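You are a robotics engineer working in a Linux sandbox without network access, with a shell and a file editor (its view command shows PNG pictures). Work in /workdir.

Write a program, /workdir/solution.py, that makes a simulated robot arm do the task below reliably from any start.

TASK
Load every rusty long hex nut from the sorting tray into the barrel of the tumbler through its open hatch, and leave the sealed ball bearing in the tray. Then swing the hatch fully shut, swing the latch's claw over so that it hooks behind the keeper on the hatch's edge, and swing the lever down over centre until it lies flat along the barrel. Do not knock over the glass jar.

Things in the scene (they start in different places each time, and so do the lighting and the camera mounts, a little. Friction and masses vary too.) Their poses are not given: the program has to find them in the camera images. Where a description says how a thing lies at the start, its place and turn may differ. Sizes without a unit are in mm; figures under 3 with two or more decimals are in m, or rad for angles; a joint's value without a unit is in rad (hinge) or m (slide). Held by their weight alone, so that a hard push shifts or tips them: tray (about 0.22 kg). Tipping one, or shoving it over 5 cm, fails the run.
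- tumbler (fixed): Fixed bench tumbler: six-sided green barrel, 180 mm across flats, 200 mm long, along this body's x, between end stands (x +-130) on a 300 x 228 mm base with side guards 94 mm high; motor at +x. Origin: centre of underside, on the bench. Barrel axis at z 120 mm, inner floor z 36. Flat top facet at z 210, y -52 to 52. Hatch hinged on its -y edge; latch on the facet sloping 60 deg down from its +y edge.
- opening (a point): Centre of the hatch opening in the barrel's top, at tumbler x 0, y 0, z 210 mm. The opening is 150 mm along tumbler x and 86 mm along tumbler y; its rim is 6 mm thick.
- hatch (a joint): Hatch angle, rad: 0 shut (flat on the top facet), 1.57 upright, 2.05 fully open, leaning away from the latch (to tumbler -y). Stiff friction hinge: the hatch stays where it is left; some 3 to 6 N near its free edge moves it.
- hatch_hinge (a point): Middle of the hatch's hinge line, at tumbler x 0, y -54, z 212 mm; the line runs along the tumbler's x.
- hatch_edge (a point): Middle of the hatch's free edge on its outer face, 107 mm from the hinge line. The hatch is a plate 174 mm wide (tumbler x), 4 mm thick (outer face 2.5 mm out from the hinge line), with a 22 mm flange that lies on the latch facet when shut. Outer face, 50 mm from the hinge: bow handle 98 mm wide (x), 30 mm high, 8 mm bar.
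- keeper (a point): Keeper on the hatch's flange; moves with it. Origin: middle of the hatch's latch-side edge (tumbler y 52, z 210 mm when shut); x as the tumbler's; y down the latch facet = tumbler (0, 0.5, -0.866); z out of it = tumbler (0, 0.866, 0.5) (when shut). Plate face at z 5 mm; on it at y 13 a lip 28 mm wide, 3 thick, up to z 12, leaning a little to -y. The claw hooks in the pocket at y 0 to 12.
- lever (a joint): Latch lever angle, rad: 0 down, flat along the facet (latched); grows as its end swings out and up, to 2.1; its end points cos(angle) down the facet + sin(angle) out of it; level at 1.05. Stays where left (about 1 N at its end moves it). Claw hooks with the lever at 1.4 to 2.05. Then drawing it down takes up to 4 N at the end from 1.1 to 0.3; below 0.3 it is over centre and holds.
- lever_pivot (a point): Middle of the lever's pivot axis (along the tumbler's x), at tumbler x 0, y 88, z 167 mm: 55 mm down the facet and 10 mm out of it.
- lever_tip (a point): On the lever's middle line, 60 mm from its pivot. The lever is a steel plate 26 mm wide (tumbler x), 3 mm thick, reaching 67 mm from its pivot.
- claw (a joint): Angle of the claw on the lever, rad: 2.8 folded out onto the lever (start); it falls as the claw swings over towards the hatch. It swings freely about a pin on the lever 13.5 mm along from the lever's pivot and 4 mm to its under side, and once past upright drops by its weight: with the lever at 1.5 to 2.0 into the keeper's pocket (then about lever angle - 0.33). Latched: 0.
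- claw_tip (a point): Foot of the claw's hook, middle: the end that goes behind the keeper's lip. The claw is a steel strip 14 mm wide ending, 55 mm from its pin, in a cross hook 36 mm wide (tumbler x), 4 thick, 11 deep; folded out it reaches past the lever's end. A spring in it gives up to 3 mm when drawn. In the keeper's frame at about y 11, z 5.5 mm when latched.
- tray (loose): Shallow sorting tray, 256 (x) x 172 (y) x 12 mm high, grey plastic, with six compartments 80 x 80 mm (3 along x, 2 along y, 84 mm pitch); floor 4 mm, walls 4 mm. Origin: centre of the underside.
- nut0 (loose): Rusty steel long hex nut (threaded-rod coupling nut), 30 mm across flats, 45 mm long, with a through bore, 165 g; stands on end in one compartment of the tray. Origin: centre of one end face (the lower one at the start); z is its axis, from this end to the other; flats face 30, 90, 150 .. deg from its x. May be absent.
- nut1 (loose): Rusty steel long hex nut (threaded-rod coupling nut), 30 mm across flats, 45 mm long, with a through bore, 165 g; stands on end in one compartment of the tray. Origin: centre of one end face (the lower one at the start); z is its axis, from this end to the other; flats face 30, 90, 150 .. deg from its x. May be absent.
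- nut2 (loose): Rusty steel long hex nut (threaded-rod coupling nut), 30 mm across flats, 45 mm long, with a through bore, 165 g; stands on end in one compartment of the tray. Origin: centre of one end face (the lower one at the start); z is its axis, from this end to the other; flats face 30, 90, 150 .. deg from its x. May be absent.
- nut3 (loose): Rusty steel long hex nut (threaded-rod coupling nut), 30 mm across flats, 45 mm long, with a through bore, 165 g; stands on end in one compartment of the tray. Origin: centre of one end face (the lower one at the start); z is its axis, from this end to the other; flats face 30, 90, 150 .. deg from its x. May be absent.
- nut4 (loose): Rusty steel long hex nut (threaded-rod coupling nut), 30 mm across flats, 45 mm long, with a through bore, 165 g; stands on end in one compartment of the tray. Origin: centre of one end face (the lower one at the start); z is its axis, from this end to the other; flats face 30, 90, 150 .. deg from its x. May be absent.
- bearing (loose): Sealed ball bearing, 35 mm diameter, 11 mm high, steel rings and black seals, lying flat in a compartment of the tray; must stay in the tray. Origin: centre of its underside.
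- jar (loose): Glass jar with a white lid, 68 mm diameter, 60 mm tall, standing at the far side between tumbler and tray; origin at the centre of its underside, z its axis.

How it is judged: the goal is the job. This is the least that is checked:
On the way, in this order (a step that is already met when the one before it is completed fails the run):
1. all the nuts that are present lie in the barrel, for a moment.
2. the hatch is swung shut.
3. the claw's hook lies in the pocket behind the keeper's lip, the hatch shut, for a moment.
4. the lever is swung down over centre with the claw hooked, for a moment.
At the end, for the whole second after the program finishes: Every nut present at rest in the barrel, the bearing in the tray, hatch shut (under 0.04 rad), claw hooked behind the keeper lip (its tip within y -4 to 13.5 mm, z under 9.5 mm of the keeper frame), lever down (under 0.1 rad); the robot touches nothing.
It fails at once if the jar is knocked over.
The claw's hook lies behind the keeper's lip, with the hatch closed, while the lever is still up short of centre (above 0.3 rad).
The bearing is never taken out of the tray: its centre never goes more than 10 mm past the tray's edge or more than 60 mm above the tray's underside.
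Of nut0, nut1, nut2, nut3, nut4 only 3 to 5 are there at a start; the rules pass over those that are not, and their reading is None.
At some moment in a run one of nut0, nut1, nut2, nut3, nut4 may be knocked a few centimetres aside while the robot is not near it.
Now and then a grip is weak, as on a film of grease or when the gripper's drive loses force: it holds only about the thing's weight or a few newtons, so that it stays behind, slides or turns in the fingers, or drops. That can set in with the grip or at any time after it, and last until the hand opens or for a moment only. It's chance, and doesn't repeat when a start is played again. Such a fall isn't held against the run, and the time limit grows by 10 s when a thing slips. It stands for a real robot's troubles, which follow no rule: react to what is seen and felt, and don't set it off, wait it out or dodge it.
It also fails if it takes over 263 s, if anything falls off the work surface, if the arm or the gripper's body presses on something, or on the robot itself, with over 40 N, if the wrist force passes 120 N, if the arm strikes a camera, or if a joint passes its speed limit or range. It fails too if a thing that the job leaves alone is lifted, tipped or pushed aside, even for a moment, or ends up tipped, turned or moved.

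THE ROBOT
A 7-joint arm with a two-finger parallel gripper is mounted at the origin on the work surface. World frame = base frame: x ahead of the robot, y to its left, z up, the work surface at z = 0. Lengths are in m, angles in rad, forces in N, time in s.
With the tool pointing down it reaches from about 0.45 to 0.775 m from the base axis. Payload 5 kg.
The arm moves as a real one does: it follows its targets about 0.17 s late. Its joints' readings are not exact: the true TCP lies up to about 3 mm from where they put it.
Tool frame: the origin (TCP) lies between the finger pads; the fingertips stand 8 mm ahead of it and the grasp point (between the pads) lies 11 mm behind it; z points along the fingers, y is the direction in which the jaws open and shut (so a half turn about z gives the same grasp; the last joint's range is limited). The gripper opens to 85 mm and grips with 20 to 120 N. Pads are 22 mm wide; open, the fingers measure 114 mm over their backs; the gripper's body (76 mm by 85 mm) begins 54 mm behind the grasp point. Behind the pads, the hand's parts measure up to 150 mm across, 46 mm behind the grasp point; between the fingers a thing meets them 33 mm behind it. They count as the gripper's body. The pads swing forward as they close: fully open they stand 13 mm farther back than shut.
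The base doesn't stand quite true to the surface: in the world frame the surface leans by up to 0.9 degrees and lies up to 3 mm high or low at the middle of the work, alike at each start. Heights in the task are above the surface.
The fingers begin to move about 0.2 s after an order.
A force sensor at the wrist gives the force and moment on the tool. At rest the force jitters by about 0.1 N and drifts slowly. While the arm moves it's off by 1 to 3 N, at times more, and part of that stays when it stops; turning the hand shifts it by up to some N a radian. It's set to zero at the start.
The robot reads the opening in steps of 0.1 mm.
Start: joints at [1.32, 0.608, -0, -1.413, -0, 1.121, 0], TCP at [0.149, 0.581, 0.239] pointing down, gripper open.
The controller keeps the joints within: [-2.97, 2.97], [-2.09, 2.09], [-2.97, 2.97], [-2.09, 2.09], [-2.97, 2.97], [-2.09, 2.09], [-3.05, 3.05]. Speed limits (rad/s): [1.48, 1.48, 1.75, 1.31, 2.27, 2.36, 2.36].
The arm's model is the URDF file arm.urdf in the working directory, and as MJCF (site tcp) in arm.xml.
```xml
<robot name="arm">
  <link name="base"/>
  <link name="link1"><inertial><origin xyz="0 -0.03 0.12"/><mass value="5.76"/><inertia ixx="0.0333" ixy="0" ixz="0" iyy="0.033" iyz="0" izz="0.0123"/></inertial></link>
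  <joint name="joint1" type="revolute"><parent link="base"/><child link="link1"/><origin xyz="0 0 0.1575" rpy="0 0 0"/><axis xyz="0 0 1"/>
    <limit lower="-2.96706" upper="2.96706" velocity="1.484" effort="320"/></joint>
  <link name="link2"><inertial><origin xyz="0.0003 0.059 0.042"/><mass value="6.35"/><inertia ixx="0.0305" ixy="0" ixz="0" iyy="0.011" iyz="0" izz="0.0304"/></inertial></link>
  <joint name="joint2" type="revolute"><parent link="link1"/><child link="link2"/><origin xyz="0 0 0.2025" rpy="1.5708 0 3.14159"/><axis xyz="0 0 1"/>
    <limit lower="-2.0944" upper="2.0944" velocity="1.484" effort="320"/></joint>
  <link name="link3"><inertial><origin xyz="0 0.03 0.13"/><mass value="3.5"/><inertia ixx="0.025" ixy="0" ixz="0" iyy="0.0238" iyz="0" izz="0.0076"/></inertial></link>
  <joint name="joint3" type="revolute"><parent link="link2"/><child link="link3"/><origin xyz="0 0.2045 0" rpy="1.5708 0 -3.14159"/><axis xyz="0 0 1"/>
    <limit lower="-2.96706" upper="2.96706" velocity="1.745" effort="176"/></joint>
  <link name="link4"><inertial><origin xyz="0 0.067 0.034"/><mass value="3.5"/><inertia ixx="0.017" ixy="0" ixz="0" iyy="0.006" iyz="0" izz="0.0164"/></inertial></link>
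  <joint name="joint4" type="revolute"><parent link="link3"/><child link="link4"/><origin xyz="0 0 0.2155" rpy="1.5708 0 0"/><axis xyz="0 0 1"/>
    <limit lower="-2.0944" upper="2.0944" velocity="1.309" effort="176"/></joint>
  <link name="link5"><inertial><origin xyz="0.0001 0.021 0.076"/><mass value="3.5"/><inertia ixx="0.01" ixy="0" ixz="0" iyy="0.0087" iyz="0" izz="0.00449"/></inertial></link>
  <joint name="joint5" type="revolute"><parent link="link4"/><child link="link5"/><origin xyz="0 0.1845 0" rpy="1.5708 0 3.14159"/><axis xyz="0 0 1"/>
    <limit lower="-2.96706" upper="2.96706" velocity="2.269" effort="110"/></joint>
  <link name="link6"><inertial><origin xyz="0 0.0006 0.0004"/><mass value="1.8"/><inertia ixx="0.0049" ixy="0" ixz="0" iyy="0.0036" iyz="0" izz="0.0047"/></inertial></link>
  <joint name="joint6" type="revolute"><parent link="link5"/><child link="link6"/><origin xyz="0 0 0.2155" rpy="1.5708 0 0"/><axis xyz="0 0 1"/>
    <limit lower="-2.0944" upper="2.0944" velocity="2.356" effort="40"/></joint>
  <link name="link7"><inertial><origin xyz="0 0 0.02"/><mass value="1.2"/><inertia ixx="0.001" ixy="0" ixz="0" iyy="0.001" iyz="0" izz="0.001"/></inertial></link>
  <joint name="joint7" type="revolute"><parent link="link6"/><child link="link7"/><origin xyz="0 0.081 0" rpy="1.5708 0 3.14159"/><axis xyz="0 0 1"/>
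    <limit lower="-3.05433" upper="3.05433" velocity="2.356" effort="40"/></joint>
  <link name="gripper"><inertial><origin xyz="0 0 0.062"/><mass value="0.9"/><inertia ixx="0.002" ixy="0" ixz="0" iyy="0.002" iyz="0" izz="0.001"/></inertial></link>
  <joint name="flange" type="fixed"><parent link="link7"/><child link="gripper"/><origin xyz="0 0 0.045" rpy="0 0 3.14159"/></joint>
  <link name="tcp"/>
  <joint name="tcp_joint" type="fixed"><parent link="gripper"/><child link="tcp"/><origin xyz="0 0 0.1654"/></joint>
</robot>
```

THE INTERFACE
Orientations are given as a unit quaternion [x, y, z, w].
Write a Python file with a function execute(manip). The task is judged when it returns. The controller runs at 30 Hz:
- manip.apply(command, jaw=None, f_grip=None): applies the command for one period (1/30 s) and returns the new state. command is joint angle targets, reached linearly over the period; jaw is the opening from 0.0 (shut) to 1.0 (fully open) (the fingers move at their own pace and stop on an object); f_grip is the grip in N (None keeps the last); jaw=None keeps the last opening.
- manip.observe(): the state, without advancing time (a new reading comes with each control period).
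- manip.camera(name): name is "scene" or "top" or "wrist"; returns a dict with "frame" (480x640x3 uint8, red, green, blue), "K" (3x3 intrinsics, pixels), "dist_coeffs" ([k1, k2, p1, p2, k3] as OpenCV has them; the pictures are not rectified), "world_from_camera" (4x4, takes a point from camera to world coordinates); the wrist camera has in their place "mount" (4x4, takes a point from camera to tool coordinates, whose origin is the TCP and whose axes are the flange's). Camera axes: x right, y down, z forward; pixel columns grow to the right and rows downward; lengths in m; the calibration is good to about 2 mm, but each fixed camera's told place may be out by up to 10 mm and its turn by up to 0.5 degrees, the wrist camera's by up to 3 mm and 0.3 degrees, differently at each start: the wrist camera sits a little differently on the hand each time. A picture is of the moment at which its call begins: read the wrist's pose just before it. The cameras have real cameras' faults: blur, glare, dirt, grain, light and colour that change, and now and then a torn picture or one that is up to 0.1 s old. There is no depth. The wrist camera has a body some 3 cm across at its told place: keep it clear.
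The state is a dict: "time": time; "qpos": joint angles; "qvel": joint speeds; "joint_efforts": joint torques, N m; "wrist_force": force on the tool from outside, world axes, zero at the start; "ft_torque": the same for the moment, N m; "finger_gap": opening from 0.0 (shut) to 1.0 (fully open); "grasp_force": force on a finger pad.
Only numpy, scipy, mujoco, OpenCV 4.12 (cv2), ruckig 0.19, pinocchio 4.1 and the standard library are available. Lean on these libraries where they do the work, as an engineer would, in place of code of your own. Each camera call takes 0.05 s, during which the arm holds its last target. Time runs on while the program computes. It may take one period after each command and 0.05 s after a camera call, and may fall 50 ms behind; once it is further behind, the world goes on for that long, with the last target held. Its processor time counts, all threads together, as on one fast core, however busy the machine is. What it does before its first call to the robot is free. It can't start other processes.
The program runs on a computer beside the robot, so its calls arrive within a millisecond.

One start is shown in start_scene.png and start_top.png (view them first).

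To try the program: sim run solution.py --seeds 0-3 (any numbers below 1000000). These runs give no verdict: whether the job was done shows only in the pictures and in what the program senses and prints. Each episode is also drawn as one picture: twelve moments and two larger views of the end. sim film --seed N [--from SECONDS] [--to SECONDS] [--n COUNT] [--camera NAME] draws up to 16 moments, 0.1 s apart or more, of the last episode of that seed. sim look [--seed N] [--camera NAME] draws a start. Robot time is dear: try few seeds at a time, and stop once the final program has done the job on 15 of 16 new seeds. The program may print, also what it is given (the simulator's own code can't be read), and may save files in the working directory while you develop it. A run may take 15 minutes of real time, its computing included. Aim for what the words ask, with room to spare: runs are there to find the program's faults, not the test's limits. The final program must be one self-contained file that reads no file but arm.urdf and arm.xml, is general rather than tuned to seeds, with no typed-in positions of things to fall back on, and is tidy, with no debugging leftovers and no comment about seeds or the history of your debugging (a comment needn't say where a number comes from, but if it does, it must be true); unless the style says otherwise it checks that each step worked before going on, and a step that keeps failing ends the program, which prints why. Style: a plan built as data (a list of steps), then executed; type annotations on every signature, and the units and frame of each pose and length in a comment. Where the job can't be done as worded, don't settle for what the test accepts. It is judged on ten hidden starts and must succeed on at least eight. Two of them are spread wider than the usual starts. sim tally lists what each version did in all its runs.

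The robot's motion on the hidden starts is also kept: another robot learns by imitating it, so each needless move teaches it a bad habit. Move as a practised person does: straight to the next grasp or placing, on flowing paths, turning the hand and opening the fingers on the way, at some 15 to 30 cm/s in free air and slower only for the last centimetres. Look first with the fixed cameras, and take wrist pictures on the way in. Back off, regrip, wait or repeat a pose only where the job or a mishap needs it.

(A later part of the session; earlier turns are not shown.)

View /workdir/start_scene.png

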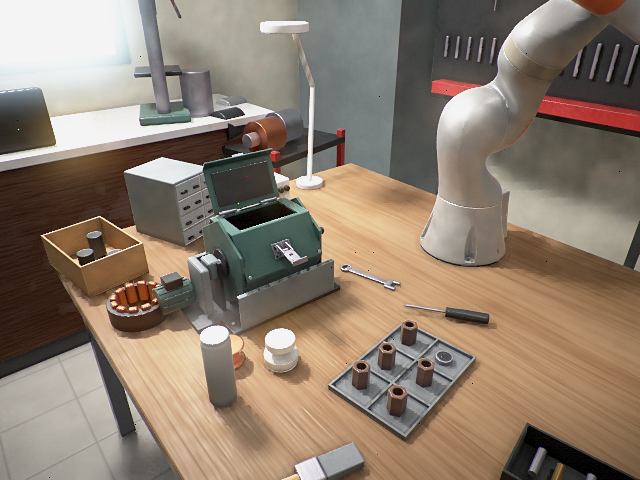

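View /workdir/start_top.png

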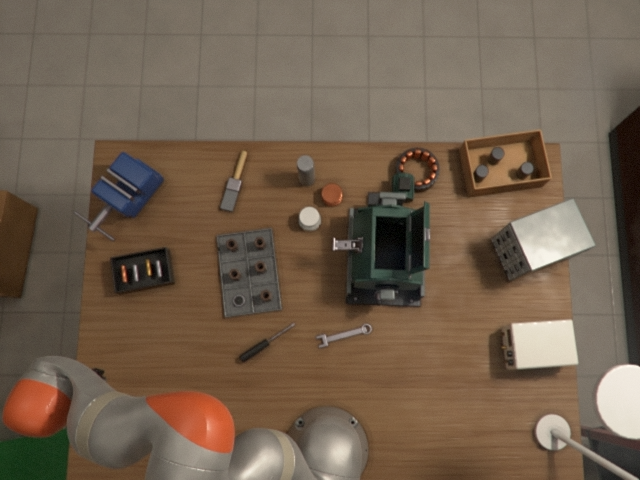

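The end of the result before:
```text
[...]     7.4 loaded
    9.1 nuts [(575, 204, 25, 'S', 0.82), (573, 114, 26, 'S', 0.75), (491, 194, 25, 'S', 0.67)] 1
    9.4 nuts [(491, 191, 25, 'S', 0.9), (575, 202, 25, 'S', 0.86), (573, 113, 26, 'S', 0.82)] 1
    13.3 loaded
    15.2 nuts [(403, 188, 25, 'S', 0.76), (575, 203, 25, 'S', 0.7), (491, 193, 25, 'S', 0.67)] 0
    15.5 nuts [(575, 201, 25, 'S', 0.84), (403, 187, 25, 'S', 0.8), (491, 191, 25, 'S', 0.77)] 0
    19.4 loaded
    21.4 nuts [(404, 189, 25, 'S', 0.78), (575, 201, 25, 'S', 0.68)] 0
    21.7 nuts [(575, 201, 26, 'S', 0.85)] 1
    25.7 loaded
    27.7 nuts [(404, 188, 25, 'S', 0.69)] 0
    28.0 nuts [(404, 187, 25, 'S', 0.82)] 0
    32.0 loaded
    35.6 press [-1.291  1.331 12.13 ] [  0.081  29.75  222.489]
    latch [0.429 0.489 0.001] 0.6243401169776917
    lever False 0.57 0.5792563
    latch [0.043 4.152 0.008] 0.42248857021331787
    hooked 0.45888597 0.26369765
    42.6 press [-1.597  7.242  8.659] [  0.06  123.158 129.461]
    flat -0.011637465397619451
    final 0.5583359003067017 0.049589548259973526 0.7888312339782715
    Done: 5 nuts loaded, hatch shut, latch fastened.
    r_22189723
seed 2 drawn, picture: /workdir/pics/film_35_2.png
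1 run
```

```bash
cd /workdir && cat src/a_head.py src/c_arm.py
```

```bash
cd /workdir && cat src/d_task.py | head -420
```

```bash
cd /workdir && cat src/d_task.py | tail -n +421
```

```bash
cd /workdir && head -330 src/b_vision.py
```

```bash
cd /workdir && tail -n +331 src/b_vision.py; wc src/*; ls dev data; sim tally
```

```text
"""Load the rusty nuts into the tumbler, shut its hatch and fasten its toggle latch.

Lengths are in m, angles in rad, forces in N and times in s throughout.
A "frame" is a 4x4 matrix that takes a thing's own coordinates to world coordinates.
A "pose" of the hand is [x, y, z, heading, lean]: the TCP in the world frame, the compass
direction of the tool's x (the camera's side), and how far the wrist leans over that way.
"Edges" are rows of [point, unit tangent] along a thing's outline.
"""
from __future__ import annotations

from dataclasses import dataclass
from functools import cached_property
from typing import Any, Callable, Sequence

import cv2
import numpy as np
import pinocchio as pin
from scipy import ndimage

Array = np.ndarray
Vector = Sequence[float] | Array
cv2.setNumThreads(1)

# Hand; m, tool frame.
JAW_SPAN = 0.085
PAD_HALF_WIDTH = 0.011

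# Nut, tray and jar; m, their own frames (the nut's origin is its centre, z its axis).
NUT_FLATS, NUT_LENGTH, NUT_BORE_RADIUS = 0.030, 0.045, 0.0095
NUT_RADIUS = NUT_FLATS / np.sqrt(3)
TRAY_HALF, TRAY_HEIGHT, TRAY_FLOOR, TRAY_PITCH = (0.128, 0.086), 0.012, 0.004, 0.084
JAR_RADIUS, JAR_HEIGHT, LID_RADIUS = 0.034, 0.060, 0.030

# Tumbler; m, tumbler frame. Pairs are (y, z), in the plane where hatch and latch swing.
RIM_Z = 0.210
OPENING_HALF = (0.075, 0.043)
HINGE = np.array([-0.054, 0.212])
KEEPER = np.array([0.052, RIM_Z])
LEVER_PIVOT = np.array([0.0882, 0.1674])
FACET_SLOPE = -np.pi / 3  # rad, direction down the latch facet, from +y towards +z
CLAW_PIN = (0.0135, -0.004)  # m, along the lever from its pivot and out of its top face
HOOK_SECTION = ((0.053, 0.0), (0.057, 0.0), (0.058, -0.010), (0.054, -0.011))  # m, from the pin
CLAW_FOLDED = 2.8  # rad, claw joint
HATCH_OPEN = 2.05  # rad, hatch joint


class StepFailed(Exception):
    """A step did not do its job; the message says why."""


# ---------------------------------------------------------------- geometry

def frame_at(position: Vector, turn: Vector = (0, 0, 0)) -> Array:
    """Frame with its origin at `position` (m), turned by the rotation vector `turn` (rad)."""
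    return pin.SE3(pin.exp3(np.array(turn, float)), np.array(position, float)).homogeneous


def yaw_of(frame: Array) -> float:
    """Compass direction of a frame's x axis (rad, world)."""
    return float(np.arctan2(frame[1, 0], frame[0, 0]))


def wrap(angle: float) -> float:
    """The same angle within half a turn of zero (rad)."""
    return (angle + np.pi) % (2 * np.pi) - np.pi


def to_outer(frame: Array, points: Vector) -> Array:
    """Points (m) from a frame's own coordinates to those the frame is given in."""
    return np.asarray(points) @ frame[:3, :3].T + frame[:3, 3]


def to_inner(frame: Array, points: Vector) -> Array:
    """Points (m) into a frame's own coordinates."""
    return (np.asarray(points) - frame[:3, 3]) @ frame[:3, :3]


def unit(vectors: Array) -> Array:
    """The vectors along the last axis, scaled to length one."""
    return vectors / np.linalg.norm(vectors, axis=-1, keepdims=True)


def swung(origin: Array, direction: float, along: float, out: float = 0.0) -> Array:
    """Point (y, z; m, tumbler frame) on a link that leaves `origin` towards `direction`."""
    c, s = np.cos(direction), np.sin(direction)
    return origin + [along * c - out * s, along * s + out * c]


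def box_corners(x: Vector, y: Vector, z: Vector) -> Array:
    """Every combination of the given coordinates (m), as rows."""
    return np.stack(np.meshgrid(x, y, z), -1).reshape(-1, 3)


def line(start: Vector, end: Vector, count: int) -> Array:
    """Edges spread along a straight line (m), short of its ends."""
    span = np.subtract(end, start)
    shares = (np.arange(count)[:, None] + 1) / (count + 1)
    return np.hstack([start + shares * span, np.tile(unit(span), (count, 1))])


def placed(frame: Array, edges: Array) -> Array:
    """Edges from a frame's own coordinates to the world's."""
    return np.hstack([to_outer(frame, edges[:, :3]), edges[:, 3:] @ frame[:3, :3].T])


def fingertip(gap: float) -> float:
    """How far the fingertips stand ahead of the TCP (m) with the pads `gap` (m) apart."""
    return 0.008 - 0.013 * (max(gap, 0.0) / JAW_SPAN) ** 2.5


def tool_frame(pose: Array) -> Array:
    """The tool's frame for a pose of the hand."""
    return (frame_at(pose[:3], (0, 0, pose[3])) @ frame_at((0, 0, 0), (0, pose[4], 0))
            @ np.diag([1.0, -1.0, -1.0, 1.0]))


def backed(pose: Array, distance: float) -> Array:
    """A pose of the hand drawn back along the tool by `distance` (m)."""
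    return pose - np.r_[distance * tool_frame(pose)[:3, 2], 0, 0]


# ---------------------------------------------------------------- the robot

FIRM_GRIP, LIGHT_GRIP = 50.0, 20.0  # N


class Robot:
    """Runs the hand along a queue of waypoints, rounding the corners with a moving average.

    Times are those of the unrounded path; the arm itself gets there about `DELAY` later.
    """
    PERIOD = 1 / 30
    DELAY = 0.37
    TAPS = np.arange(1, 12) * PERIOD  # s back along the path
    WEIGHTS = np.hanning(13)[1:-1] / np.hanning(13).sum()
    USED = [0, 1, 3, 4, 5, 6]  # the elbow's swivel is left alone
    TURN_SPEED = 1.0  # rad/s
    CRASH = 38.0  # N at the wrist

    def __init__(self, manip: Any) -> None:
        self.model = pin.buildModelFromUrdf("arm.urdf")
        self.data = self.model.createData()
        self.tcp = self.model.getFrameId("tcp")
        self.manip, self.state = manip, manip.observe()
        self.jaw = JAW_SPAN  # m, the opening ordered
        self.grip = FIRM_GRIP  # N
        self.mount_error = np.eye(4)  # true from told place of the wrist camera, tool frame
        self.clock = 0.0
        self.hold_here()

    def tool(self, joints: Array | None = None) -> Array:
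        """The tool's frame at these joint angles, or at the measured ones."""
        joints = self.state["qpos"] if joints is None else joints
        pin.framesForwardKinematics(self.model, self.data, np.asarray(joints, float))
        return self.data.oMf[self.tcp].homogeneous

    @property
    def gap(self) -> float:
        """Distance between the pads (m)."""
        return self.state["finger_gap"] * JAW_SPAN

    @property
    def force(self) -> Array:
        """Force on the tool (N, world)."""
        return np.asarray(self.state["wrist_force"])

    @property
    def goal(self) -> Array:
        """The last pose queued."""
        return self.path[-1][1:6].copy()

    @property
    def arrival(self) -> float:
        """When the path reaches the last pose queued (s)."""
        return float(self.path[-1][0])

    def solve(self, pose: Array) -> Array | None:
        """Joint angles for a pose, near the last ones queued; None if it is out of reach."""
        joints, wanted = self.path[-1][6:].copy(), tool_frame(pose)
        for _ in range(30):
            tool = self.tool(joints)
            error = np.r_[wanted[:3, 3] - tool[:3, 3], pin.log3(wanted[:3, :3] @ tool[:3, :3].T)]
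            if np.abs(error).max() < 2e-5:
                return joints if (np.abs(joints) < self.model.upperPositionLimit - 0.02).all() else None
            jacobian = pin.computeFrameJacobian(self.model, self.data, joints, self.tcp,
                                                pin.LOCAL_WORLD_ALIGNED)
            change = np.linalg.solve(jacobian[:, self.USED], error)
            joints[self.USED] += change / max(1.0, np.abs(change).max() / 0.4)
        return None

    def queue(self, pose: Array, speed: float) -> float:
        """Add a straight leg to a pose at `speed` (m/s); returns the time of its end."""
        if self.arrival < self.clock:
            self.path.append(np.r_[self.clock, self.path[-1][1:]])
        start = self.goal
        span = pose - start
        span[3] = wrap(span[3])
        length, turn = np.linalg.norm(span[:3]), np.abs(span[3:]).max()
        pieces = int(max(length / 0.025, turn / 0.15)) + 1
        for piece in range(1, pieces + 1):
            between = start + span * piece / pieces
            joints = self.solve(between)
            if joints is None:
                raise StepFailed(f"the hand cannot reach {between[:3].round(3)}")
            by_joints = np.abs(joints - self.path[-1][6:]) / (0.6 * self.model.velocityLimit)
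            duration = max(length / speed / pieces, turn / self.TURN_SPEED / pieces, *by_joints, 1e-4)
            self.path.append(np.r_[self.arrival + duration, between, joints])
        return self.arrival

    def along(self, times: Array) -> Array:
        """Rows of [time, pose, joints] on the unrounded path."""
        knots = np.array(self.path)
        return np.stack([np.interp(times, knots[:, 0], column) for column in knots.T], -1)

    def replan(self) -> None:
        """Forget the rest of the path; the next leg flows on from the present motion."""
        now = np.r_[self.clock, self.along(np.array(self.clock))[1:]]
        self.path = [knot for knot in self.path if knot[0] < self.clock][-60:] + [now]

    def hold_here(self) -> None:
        """Drop the path and hold the measured pose."""
        tool = self.tool()
        heading = np.arctan2(tool[0, 1], -tool[1, 1])
        lean = np.arctan2(-tool[2, 0], -tool[2, 2])
        self.path = [np.r_[self.clock, tool[:3, 3], heading, lean, self.state["qpos"]]]

    def tick(self) -> None:
        """One control period; time spent on a picture is made up, a longer pause is not."""
        self.clock += self.PERIOD + min(self.manip.observe()["time"] - self.state["time"], 0.05)
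        joints = self.WEIGHTS @ self.along(self.clock - self.TAPS)[:, 6:]
        self.state = self.manip.apply(joints, jaw=self.jaw / JAW_SPAN, f_grip=self.grip)
        if np.linalg.norm(self.force) > self.CRASH:
            self.give_way(0.004, 0.4)
            raise StepFailed("the hand ran into something")

    def give_way(self, distance: float, duration: float) -> None:
        """Drop the path, and yield to the force on the tool by `distance` (m) for `duration` (s)."""
        self.hold_here()
        pose = self.goal + np.r_[distance * unit(self.force), 0, 0]
        joints = self.solve(pose)
        if joints is not None:
            self.path = [np.r_[self.clock, pose, joints]]
        for _ in range(round(duration / self.PERIOD)):
            self.state = self.manip.apply(self.path[0][6:], jaw=self.jaw / JAW_SPAN, f_grip=self.grip)

    def run(self, until: float, stop: Callable[[], bool] = lambda: False) -> bool:
        """Follow the path up to a time (s); returns True if `stop` ended it sooner."""
        while self.clock < until:
            self.tick()
            if stop():
                return True
        return False

    def look(self, name: str, holding: bool = False) -> View:
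        """A picture from one of the cameras; `holding` says that a nut is between the pads."""
        state = self.manip.observe()
        shot = self.manip.camera(name)
        lens = shot["frame"], np.asarray(shot["K"]), np.asarray(shot["dist_coeffs"])
        if name != "wrist":
            return View(*lens, np.asarray(shot["world_from_camera"]))
        mount = self.mount_error @ shot["mount"]
        return View(*lens, self.tool(state["qpos"]) @ mount,
                    hand_mask(View(*lens, mount), state["finger_gap"] * JAW_SPAN, holding))

    def calibrate_wrist_camera(self) -> bool:
        """Correct the camera's told place by where it sees the open pads; True if that worked."""
        shot = self.manip.camera("wrist")
        view = View(shot["frame"], *(np.asarray(shot[key]) for key in ("K", "dist_coeffs", "mount")))
        pads = fit_frame([(view, pad_outline())], np.eye(4), [0.003] * 3 + [1e-4] * 3, (14, 6, 3, 2))
        found = view.support(placed(pads, pad_outline())) > 0.7
        if found:
            self.mount_error = np.linalg.inv(pads)
        return found
```

```text
# ---------------------------------------------------------------- the job

FREE_SPEED, NEAR_SPEED, PUSH_SPEED = 0.27, 0.10, 0.10  # m/s
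CARRY_Z = 0.262  # m, TCP over the tumbler's base: a held nut clears the rim
RELEASE_Z = 0.176  # m, TCP over the tumbler's base: the nut is in the barrel, the knuckles out
HOVER = 0.075  # m back from the grasp, along the tool
JAW_MARGIN = 0.018  # m, opening beyond the width to be gripped
STRADDLE_GAP = 0.031  # m, wider than the lever and narrower than the hook
LEVER_UP = 1.8  # rad, within the range where the claw drops into the pocket
LEVER_LOW = 0.42  # rad, below which a finger no longer fits under the lever's end
ON_BENCH = (0.01, 0.01, 1e-4, 1e-4, 1e-4, 0.1)  # m, rad: doubt in the frame of a standing thing
SEARCH_SPOTS = (  # m, tumbler x and y, from where a nut fell
    (0, 0), (0, -0.12), (0, 0.15), (-0.17, 0.1), (-0.17, -0.12), (0.15, -0.12), (0.15, 0.1), (0, 0.3))
TUMBLER_BOXES = (  # m, tumbler frame: centre and half size
    ((0, 0, 0), (0.15, 0.114, 0.01)), ((0, 0, 0), (0.115, 0.114, 0.094)),
    ((0, 0, 0.12), (0.105, 0.104, 0.04)), ((0, 0, 0.12), (0.105, 0.08, 0.09)),
    ((0.03, 0, 0), (0.18, 0.05, 0.15)), ((0, 0.11, 0.17), (0.022, 0.055, 0.035)))


@dataclass
class Grasp:
    pose: Array
    width: float  # m, of the nut between the pads


def hand_points(gap: float) -> Array:
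    """Points on the hand, wrist and camera (m, tool frame), swept back along the approach."""
    half, tip, across = gap / 2, fingertip(gap), np.array([-1, 1])
    points = np.vstack([
        box_corners((-0.011, 0, 0.011), np.outer(across, (half, half + 0.008)), tip),
        box_corners((-0.008, 0.008), across * (half + 0.015), tip - 0.015),
        box_corners((-0.02, 0.02), across * (half + 0.03), -0.045),
        box_corners((-0.02, 0.02), across * 0.07, -0.06),
        box_corners((-0.038, 0, 0.038), (-0.04, 0, 0.04), -0.065),
        box_corners((0.09,), (-0.035, 0), -0.115),
        box_corners((-0.05, 0, 0.05), (-0.05, 0, 0.05), -0.165)])
    return np.vstack([points - (0, 0, back) for back in np.arange(0, 0.09, 0.02)])


def box_distance(points: Array, centre: Vector, half: Vector) -> Array:
    """Signed distance (m) from points to a box that is square to their frame."""
    beyond = np.abs(points - centre) - half
    return np.linalg.norm(np.maximum(beyond, 0), axis=-1) + np.minimum(beyond.max(-1), 0)


class Job:
    """What is known of the bench, and the steps that work on it."""

    def __init__(self, robot: Robot) -> None:
        self.robot = robot
        self.tray = self.tumbler = np.eye(4)  # frames
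        self.jar = np.zeros(3)  # m, world, middle of the lid
        self.trays: dict[str, Array] = {}  # the tray's frame as each fixed camera has it
        self.scene_tumbler = np.eye(4)  # the tumbler's frame as the scene camera has it
        self.first_views: dict[str, View] = {}  # from the fixed cameras, before anything moved
        self.nuts: list[Nut] = []  # those last seen outside the barrel
        self.outside = self.loaded = 0  # nuts still to load, and loaded
        self.picked = Nut(np.eye(4))  # the nut last gripped, as it stood
        self.lost_at = np.zeros(3)  # m, world: where the last nut to go missing was
        self.tray_fits: list[Array] = []  # its frame in wrist pictures, latest first
        self.tumbler_measured = False  # by the wrist camera

    @property
    def missing(self) -> bool:
        """Whether a nut is outside the barrel at an unknown place."""
        return self.outside > len(self.nuts) + self.holding()

    # ---- looking

    def survey(self) -> None:
        """Find everything with the fixed cameras."""
        if not self.robot.calibrate_wrist_camera():
            raise StepFailed("the wrist camera does not show the pads")
        top, scene = self.robot.look("top"), self.robot.look("scene")
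        self.tray = fit_frame([(top, tray_outline())], find_tray(top), ON_BENCH, (2, 2))
        self.trays = {"top": self.tray, "scene": locate(scene, tray_outline(), self.tray,
                                                       TRAY_HEIGHT, TRAY_HALF, ON_BENCH)}
        self.tumbler = find_tumbler(top, self.tray)
        guess = frame_at(self.trays["scene"][:3, 3] - self.tray[:3, 3]) @ self.tumbler
        self.scene_tumbler = locate(scene, tumbler_outline(scene, guess), guess, RIM_Z, (0.09, 0.16), ON_BENCH)
        self.jar = find_jar(top, self.tumbler, self.tray)
        self.first_views = {"top": top, "scene": scene}
        self.nuts = self.nuts_in_tray(self.first_views)
        self.outside = len(self.nuts)
        if not self.nuts:
            raise StepFailed("the fixed cameras show no nuts in the tray")

    def nuts_in_tray(self, views: dict[str, View]) -> list[Nut]:
        """The nuts that the fixed cameras show in the tray, taken to be standing."""
        spots = find_rust([(view, self.trays[name]) for name, view in views.items()])
        return [Nut(self.tray @ frame_at((x, y, TRAY_FLOOR + NUT_LENGTH / 2))) for x, y in spots]

    def measure_tray(self, view: View) -> None:
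        """Place the tray by the wrist camera, and with it all that only the fixed ones placed.

        A late picture misplaces it, so the most central of the first few fits is the one kept.
        """
        tray = locate(view, tray_outline(), self.tray, TRAY_HEIGHT, TRAY_HALF,
                      (0.01, 0.01, 0.003, 0.003, 0.003, 0.1))
        print("tray", 1000 * tray[:3, 3], view.support(placed(tray, tray_outline())))  #DBG
        if view.support(placed(tray, tray_outline())) < 0.45:
            return
        self.tray_fits.insert(0, tray)
        tray = min(self.tray_fits, key=lambda one: sum(np.linalg.norm((one - other)[:3, 3])
                                                       for other in self.tray_fits))
        for nut in self.nuts:
            if not nut.support:
                nut.frame = tray @ np.linalg.inv(self.tray) @ nut.frame
        if not self.tumbler_measured:
            shift = frame_at((*(tray - self.tray)[:2, 3], 0))
            self.tumbler, self.jar = shift @ self.tumbler, to_outer(shift, self.jar)
        self.tray = tray

    def measure_tumbler(self, view: View) -> bool:
        """Place the tumbler by a wrist picture from above its opening; True if that fits."""
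        outline = tumbler_outline(view, self.tumbler)
        frame = locate(view, outline, self.tumbler, RIM_Z, (0.09, 0.11),
                       (0.01, 0.01, 0.004, 0.003, 0.003, 0.1))
        print("tumbler", 1000 * (frame[:3, 3] - self.tumbler[:3, 3]), frame[:3, 2], frame[:3, 3], view.support(placed(frame, outline)))  #DBG
        if view.support(placed(frame, outline)) > 0.35:
            self.tumbler, self.tumbler_measured = frame, True
        return self.tumbler_measured

    def measure_latch(self, view: View, outline: Array, most_y: float) -> None:
        """Shift the tumbler's frame onto an outline's picture, by at most `most_y` (m) in y."""
        frame = fit_frame([(view, outline)], self.tumbler,
                          (0.003, 0.003, 1e-4, 1e-4, 1e-4, 1e-4), (16, 8, 4, 2))
        x, y, _ = to_inner(self.tumbler, frame[:3, 3])
        print("latch", 1000 * to_inner(self.tumbler, frame[:3, 3]), view.support(placed(frame, outline)))  #DBG
        if view.support(placed(frame, outline)) > 0.4:
            self.tumbler = self.tumbler @ frame_at((x, np.clip(y, -most_y, most_y), 0))

    def measure_jar(self, view: View) -> None:
        """Place the jar by a wrist picture, if that shows its lid."""
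        rim = circle(LID_RADIUS, 0.0, 48)
        lid = fit_frame([(view, rim)], frame_at(self.jar), [0.008, 0.008] + [1e-3] * 4, (16, 8, 4, 2))
        print("jar", 1000 * (lid[:3, 3] - self.jar), view.support(placed(lid, rim)))  #DBG
        if view.support(placed(lid, rim)) > 0.6:
            self.jar = lid[:3, 3]

    def update_nuts(self, view: View, about: Array, half: Vector) -> None:
        """Bring the list of nuts up to date within `half` (m, tray x and y) of `about` (world)."""
        def unmatched(nuts: Sequence[Nut], others: Sequence[Nut]) -> list[Nut]:
            return [nut for nut in nuts if all(nut.distance(other.centre) > 0.02 for other in others)]

        def should_show(nut: Nut) -> bool:
            top = nut.centre + box_corners((-0.012, 0.012), (-0.012, 0.012), (0.015,))
            return nut.distance(self.robot.goal[:3]) < 0.11 and view.sample(top[None])[1].all()

        candidates = find_nuts(view, self.tray, about, half, True)
        gone = [nut for nut in unmatched(self.nuts, distinct(candidates)) if should_show(nut)]
        if self.missing:
            candidates += find_nuts(view, self.tray, about, half, False)
        elif gone:
            candidates += find_nuts(view, self.tray, gone[0].centre, (0.09, 0.09), False)
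        found = distinct([nut for nut in candidates if self.tumbler_distance(nut.centre) > 0.008])
        kept, new = unmatched(self.nuts, found), unmatched(found, self.nuts)
        nuts = [nut for nut in found if nut not in new]

        def nearest_new(nut: Nut) -> float:
            return min((nut.distance(other.centre) for other in new), default=np.inf)

        for nut in new:  # a missing one, one that was knocked aside, or one not counted so far
            if (len(kept) + len(nuts) < self.outside or nut.support > 0.7
                    or any(nut.distance(other.centre) < 0.09 for other in kept)):
                nuts.append(nut)
        for nut in sorted(kept, key=nearest_new):
            if len(kept) + len(nuts) > self.outside and nearest_new(nut) < 0.09:
                kept.remove(nut)
        self.nuts = kept + nuts
        print(f"{self.robot.state['time']:.1f} nuts", [(*(1000 * n.centre).round().astype(int).tolist(), 'LS'[n.standing], round(n.support, 2)) for n in nuts], len(kept))  #DBG

    # ---- poses

    def at(self, x: float, yz: Vector, lean: float = 0.0) -> Array:
        """Pose with the TCP at x and (y, z) (m, tumbler frame) and the jaws along the barrel."""
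        return np.r_[to_outer(self.tumbler, (x, *yz)), yaw_of(self.tumbler) + np.pi / 2, lean]

    def touching(self, yz: Array, lean: float, side: float, ahead: float) -> Array:
        """Pose that puts the tool's point x = `side`, z = `ahead` (m) at (y, z) (m, tumbler)."""
        return self.at(0.0, swung(yz, -lean, -side, ahead), lean)

    def over_edge(self, pose: Array, y: float, z: float) -> Array:
        """Where the way from the opening to a pose crosses tumbler y, raised to z (m)."""
        inside, spot = self.at(0.0, (0.0, z)), to_inner(self.tumbler, pose[:3])
        share = y / max(spot[1], y)
        turn = wrap(pose[3] - inside[3]) * share * 0.5
        return self.at(spot[0] * share, (spot[1] * share, z)) + [0, 0, 0, turn, 0]

    def tumbler_distance(self, points: Array) -> Array:
        """Signed distance (m) from world points to the tumbler."""
        return np.min([box_distance(to_inner(self.tumbler, points), *box) for box in TUMBLER_BOXES], 0)

    def clearance(self, points: Array, target: Nut) -> Array:
        """Distance (m) from world points to the nearest thing on the bench but `target`."""
        on_tray, distances = to_inner(self.tray, points), [self.tumbler_distance(points)]
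        cell = on_tray[..., :2] - (np.array([0.5, 0]) * TRAY_PITCH)
        to_wall = np.abs((cell + TRAY_PITCH / 2) % TRAY_PITCH - TRAY_PITCH / 2).min(-1) - 0.002
        distances.append(np.maximum(to_wall, box_distance(on_tray, 0, (*TRAY_HALF, TRAY_HEIGHT))))
        distances.append(np.maximum(np.linalg.norm((points - self.jar)[..., :2], axis=-1) - JAR_RADIUS,
                                    points[..., 2] - self.jar[2]) - 0.003)
        for nut in self.nuts:
            if nut is not target:
                local = to_inner(nut.frame, points)
                distances.append(np.maximum(np.hypot(local[..., 0], local[..., 1]) - NUT_RADIUS,
                                            np.abs(local[..., 2]) - NUT_LENGTH / 2))
        return np.min(distances, 0)

    def choose_grasp(self, nut: Nut) -> Grasp:
        """The reachable grasp with room for the hand that turns and leans it least."""
        usual, present = self.at(0.0, (0, 0))[3], self.robot.goal[3]
        if nut.standing:
            flats = yaw_of(nut.frame) if nut.support else usual
            options = [(flats + k * np.pi / 3, NUT_FLATS) for k in range(6)]
        else:
            axis = np.arctan2(nut.frame[1, 2], nut.frame[0, 2])
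            options = [(axis + k * np.pi / 2, NUT_LENGTH if k % 2 else 2 * NUT_RADIUS)
                       for k in range(4)]
        rated = []
        for heading, width in options:
            turn = abs(wrap(heading - usual))
            if turn > 2.0:
                continue
            for lean in (0.0, -0.25, 0.25, -0.5, 0.5):
                lift = 0.002 + 0.008 * abs(lean) * (not nut.standing)
                grasp = Grasp(np.r_[nut.centre + (0, 0, lift - 0.003 * (not nut.standing)),
                                    heading, lean], width)
                effort = turn + 0.3 * abs(wrap(heading - present)) + 3 * abs(lean)
                rated.append((effort + 0.5 * (width == NUT_LENGTH), grasp))
        best, least = None, np.inf
        for effort, grasp in sorted(rated, key=lambda pair: pair[0]):
            if effort >= least:
                break
            hand = to_outer(tool_frame(grasp.pose), hand_points(grasp.width + JAW_MARGIN))
            cost = effort + 600 * max(0.005 - self.clearance(hand, nut).min(), 0)
            if cost < least and all(self.robot.solve(pose) is not None
                                    for pose in (grasp.pose, backed(grasp.pose, HOVER))):
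                best, least = grasp, cost
        if best is None:
            raise StepFailed(f"the nut at {nut.centre.round(3)} is out of reach")
        return best

    # ---- loading

    def holding(self) -> bool:
        """Whether the closed fingers have a nut between them."""
        return self.robot.jaw == 0 and 0.024 < self.robot.gap < 0.056

    def nearest_nut(self, point: Array) -> Nut | None:
        """The known nut nearest to a world point (m)."""
        return min(self.nuts, key=lambda nut: nut.distance(point), default=None)

    def rise(self) -> None:
        """Queue the way up and out from wherever the hand is."""
        pose = self.robot.goal
        x, y, z = to_inner(self.tumbler, pose[:3])
        if abs(x) < OPENING_HALF[0] and abs(y) < OPENING_HALF[1] and z < RIM_Z:
            self.robot.queue(self.at(x, (y, RIM_Z + 0.012)), 0.2)
        elif z < 0.09:
            self.robot.queue(backed(pose, 0.09 - z), 0.2)

    def travel(self, pose: Array) -> float:
        """Queue the way to a pose over the bench, passing above the tumbler; returns its end."""
        self.rise()
        start, end = (to_inner(self.tumbler, p[:3]) for p in (self.robot.goal, pose))
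        if start[1] < 0.04:
            self.robot.queue(self.over_edge(pose, 0.04, 0.245), FREE_SPEED)
            self.robot.queue(self.over_edge(pose, 0.17, 0.235), FREE_SPEED)
        elif min(start[1], end[1]) < 0.2 and np.linalg.norm((end - start)[:2]) > 0.04:
            for spot in (self.robot.goal, pose):
                self.robot.queue(np.r_[spot[:2], max(spot[2], 0.24), spot[3:]], FREE_SPEED)
        return self.robot.queue(pose, FREE_SPEED)

    def pick_nut(self) -> None:
        """Go to the nut nearest the tumbler, homing in with wrist pictures, and grip it."""
        robot, nut, misses = self.robot, self.nearest_nut(self.tumbler[:3, 3]), 0
        grasp = self.choose_grasp(nut)
        robot.jaw = grasp.width + JAW_MARGIN
        if np.linalg.norm((robot.goal - grasp.pose)[:2]) > 0.06:
            self.travel(backed(grasp.pose, HOVER + 0.05))
        robot.run(robot.queue(backed(grasp.pose, HOVER), 0.16) - 0.05)
        for sighting in range(10):
            view = robot.look("wrist")
            on_tray = over_tray(self.tray, nut.centre)
            if on_tray and len(self.tray_fits) < (5 if sighting else 1):
                self.measure_tray(view)
            if nut.distance(self.jar) < 0.1:
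                self.measure_jar(view)
            if on_tray and sighting == 0:
                self.update_nuts(view, self.tray[:3, 3], np.add(TRAY_HALF, 0.03))
            else:
                self.update_nuts(view, nut.centre, (0.09, 0.09))
            known, nut = nut, self.nearest_nut(nut.centre)
            if nut is known:
                misses += 1
                if misses == 3:
                    if on_tray:
                        self.lost_at = nut.centre
                    self.nuts.remove(nut)
                    raise StepFailed("the nut is no longer where it was")
                robot.run(robot.clock + 0.2)
                continue
            grasp = self.choose_grasp(nut)
            robot.jaw = grasp.width + JAW_MARGIN
            robot.replan()
            steady = sighting > 0 and nut.distance(known.centre) < 0.005
            if self.line_up(grasp, steady):
                self.close_on(nut, grasp)
                return
        raise StepFailed("the wrist camera gives no steady fix on the nut")

    def line_up(self, grasp: Grasp, steady: bool) -> bool:
        """True if the hand may go down on a grasp; if not, steer it nearer for the next picture."""
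        robot = self.robot
        *aside, ahead = to_inner(tool_frame(grasp.pose), robot.goal[:3])
        miss = np.linalg.norm(aside)
        turn = max(abs(wrap(robot.goal[3] - grasp.pose[3])), abs(robot.goal[4] - grasp.pose[4]))
        if steady and miss < 0.005 and turn < 0.12:
            return True
        if miss < 0.01 or (miss < 0.03 and -ahead > 0.06):
            robot.run(max(robot.queue(backed(grasp.pose, 0.048), NEAR_SPEED), robot.clock + 0.15))
        else:
            if -ahead < 0.06:
                robot.queue(backed(robot.goal, 0.02), NEAR_SPEED)
            robot.run(self.travel(backed(grasp.pose, HOVER)) + 0.2)
        return False

    def close_on(self, nut: Nut, grasp: Grasp) -> None:
        """Go down the last centimetres and close the fingers."""
        robot = self.robot
        resting = robot.force
        robot.queue(backed(grasp.pose, 0.03), NEAR_SPEED)
        arrival = robot.queue(grasp.pose, 0.07)
        robot.queue(backed(grasp.pose, 0.001), 0.004)  # cancels the arm's creep as the pads close
        if robot.run(arrival + 0.22,
                     lambda: np.linalg.norm(robot.force - resting) > 12):
            robot.give_way(0.004, 0.2)
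            raise StepFailed("the fingers met something on the way down to the nut")
        robot.jaw = 0.0
        robot.run(robot.clock + 1.2, lambda: robot.state["grasp_force"] > 25 or robot.gap < 0.02)
        print(f"{robot.state['time']:.1f} grip", robot.gap, robot.state["grasp_force"], grasp.pose)  #DBG
        if not self.holding():
            robot.jaw = grasp.width + JAW_MARGIN
            raise StepFailed("the fingers closed on nothing")
        self.nuts.remove(nut)
        self.picked = nut

    def carry(self, until: float) -> bool:
        """Follow the path up to a time (s) with the nut; False if it fell into the barrel early."""
        robot = self.robot
        if robot.run(until, lambda: not self.holding()):
            robot.replan()
            robot.jaw = NUT_FLATS + JAW_MARGIN
            self.lost_at = robot.tool()[:3, 3]
            x, y, _ = to_inner(self.tumbler, self.lost_at)
            if abs(x) < 0.05 and abs(y) < 0.025:
                print("The nut slipped out over the opening and fell into the barrel.")
                return False
            if np.linalg.norm(self.lost_at - self.picked.centre) < 0.07:
                self.nuts.append(self.picked)
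            raise StepFailed("the nut slipped out of the fingers")
        return True

    def put_nut_in(self) -> None:
        """Carry the held nut into the barrel and let it go."""
        robot = self.robot
        self.rise()
        across, y, _ = to_inner(self.tumbler, robot.goal[:3])
        side = np.copysign(1.0, across)
        x = side * (0.022, 0.004)[self.loaded % 2]
        if y > 0.06:  # beside the latch, where a falling nut does no harm
            turn = wrap(robot.goal[3] - self.at(0.0, (0, 0))[3])
            share = min(0.19 / y, 1.0)
            robot.queue(self.at(side * max(abs(across) * share, 0.045), (y * share, CARRY_Z - 0.008))
                        + [0, 0, 0, turn * share * 0.5, 0], FREE_SPEED)
            robot.queue(self.at(side * 0.036, (0.05, CARRY_Z)), FREE_SPEED)
        held = True
        if not self.tumbler_measured:
            held = self.carry(robot.queue(self.at(x, (0.012, CARRY_Z)), 0.2) + 0.48)
            if held and not any(self.measure_tumbler(robot.look("wrist", holding=True)) for _ in range(3)):
                raise StepFailed("the wrist camera does not show the opening")
        if held:
            robot.queue(self.at(x, (0.005, RIM_Z + 0.025)), 0.2)
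            held = self.carry(robot.queue(self.at(x, (0.005, RELEASE_Z)), 0.15) + 0.12)
        if held:
            width = robot.gap
            robot.jaw = width + JAW_MARGIN
            if not robot.run(robot.clock + 1.5, lambda: robot.gap > width + 0.008):
                raise StepFailed("the fingers do not open")
        self.count_loaded()
        print(f"{robot.state['time']:.1f} loaded")  #DBG

    def count_loaded(self) -> None:
        """Note that one more nut is in the barrel."""
        self.loaded, self.outside = self.loaded + 1, max(self.outside - 1, 0)

    def likely_places(self) -> list[Array]:
        """Where (m, world) the fixed cameras show something like a nut that was not there before."""
        patches = [patch for name, view in self.first_views.items()
                   for patch in find_newcomers(view, self.robot.look(name), self.trays[name])]
        places: list[Array] = []
        for _, spot in sorted(patches, key=lambda patch: -patch[0]):
            place = to_outer(self.tray, spot)
            known = [*places, self.jar, *(nut.centre for nut in self.nuts)]
            if (to_inner(self.tumbler, place)[1] > 0.12 and 0.33 < np.linalg.norm(place[:2]) < 0.82
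                    and all(np.linalg.norm((place - other)[:2]) > 0.04 for other in known)):
                places.append(place)
        print("likely", [(round(a, 2), to_outer(self.tray, b)[:2]) for a, b in sorted(patches, key=lambda patch: -patch[0])[:5]], places[:2])  #DBG
        return places[:2]

    def search(self) -> None:
        """Find a missing nut: first where the fixed cameras point, then outwards from its fall."""
        robot = self.robot
        self.rise()
        robot.run(robot.arrival + 0.6)  # it has to come to rest
        x, y, _ = to_inner(self.tumbler, self.lost_at)
        spots = [to_inner(self.tumbler, place)[:2] for place in self.likely_places()]
        for across, along in spots + [(x + dx, max(y - 0.03, 0.2) + dy) for dx, dy in SEARCH_SPOTS]:
            pose = self.at(across, (max(along, 0.08), 0.25 if along < 0.3 else 0.2))
            pose[:2] = unit(pose[:2]) * np.clip(np.linalg.norm(pose[:2]), 0.42, 0.72)
```

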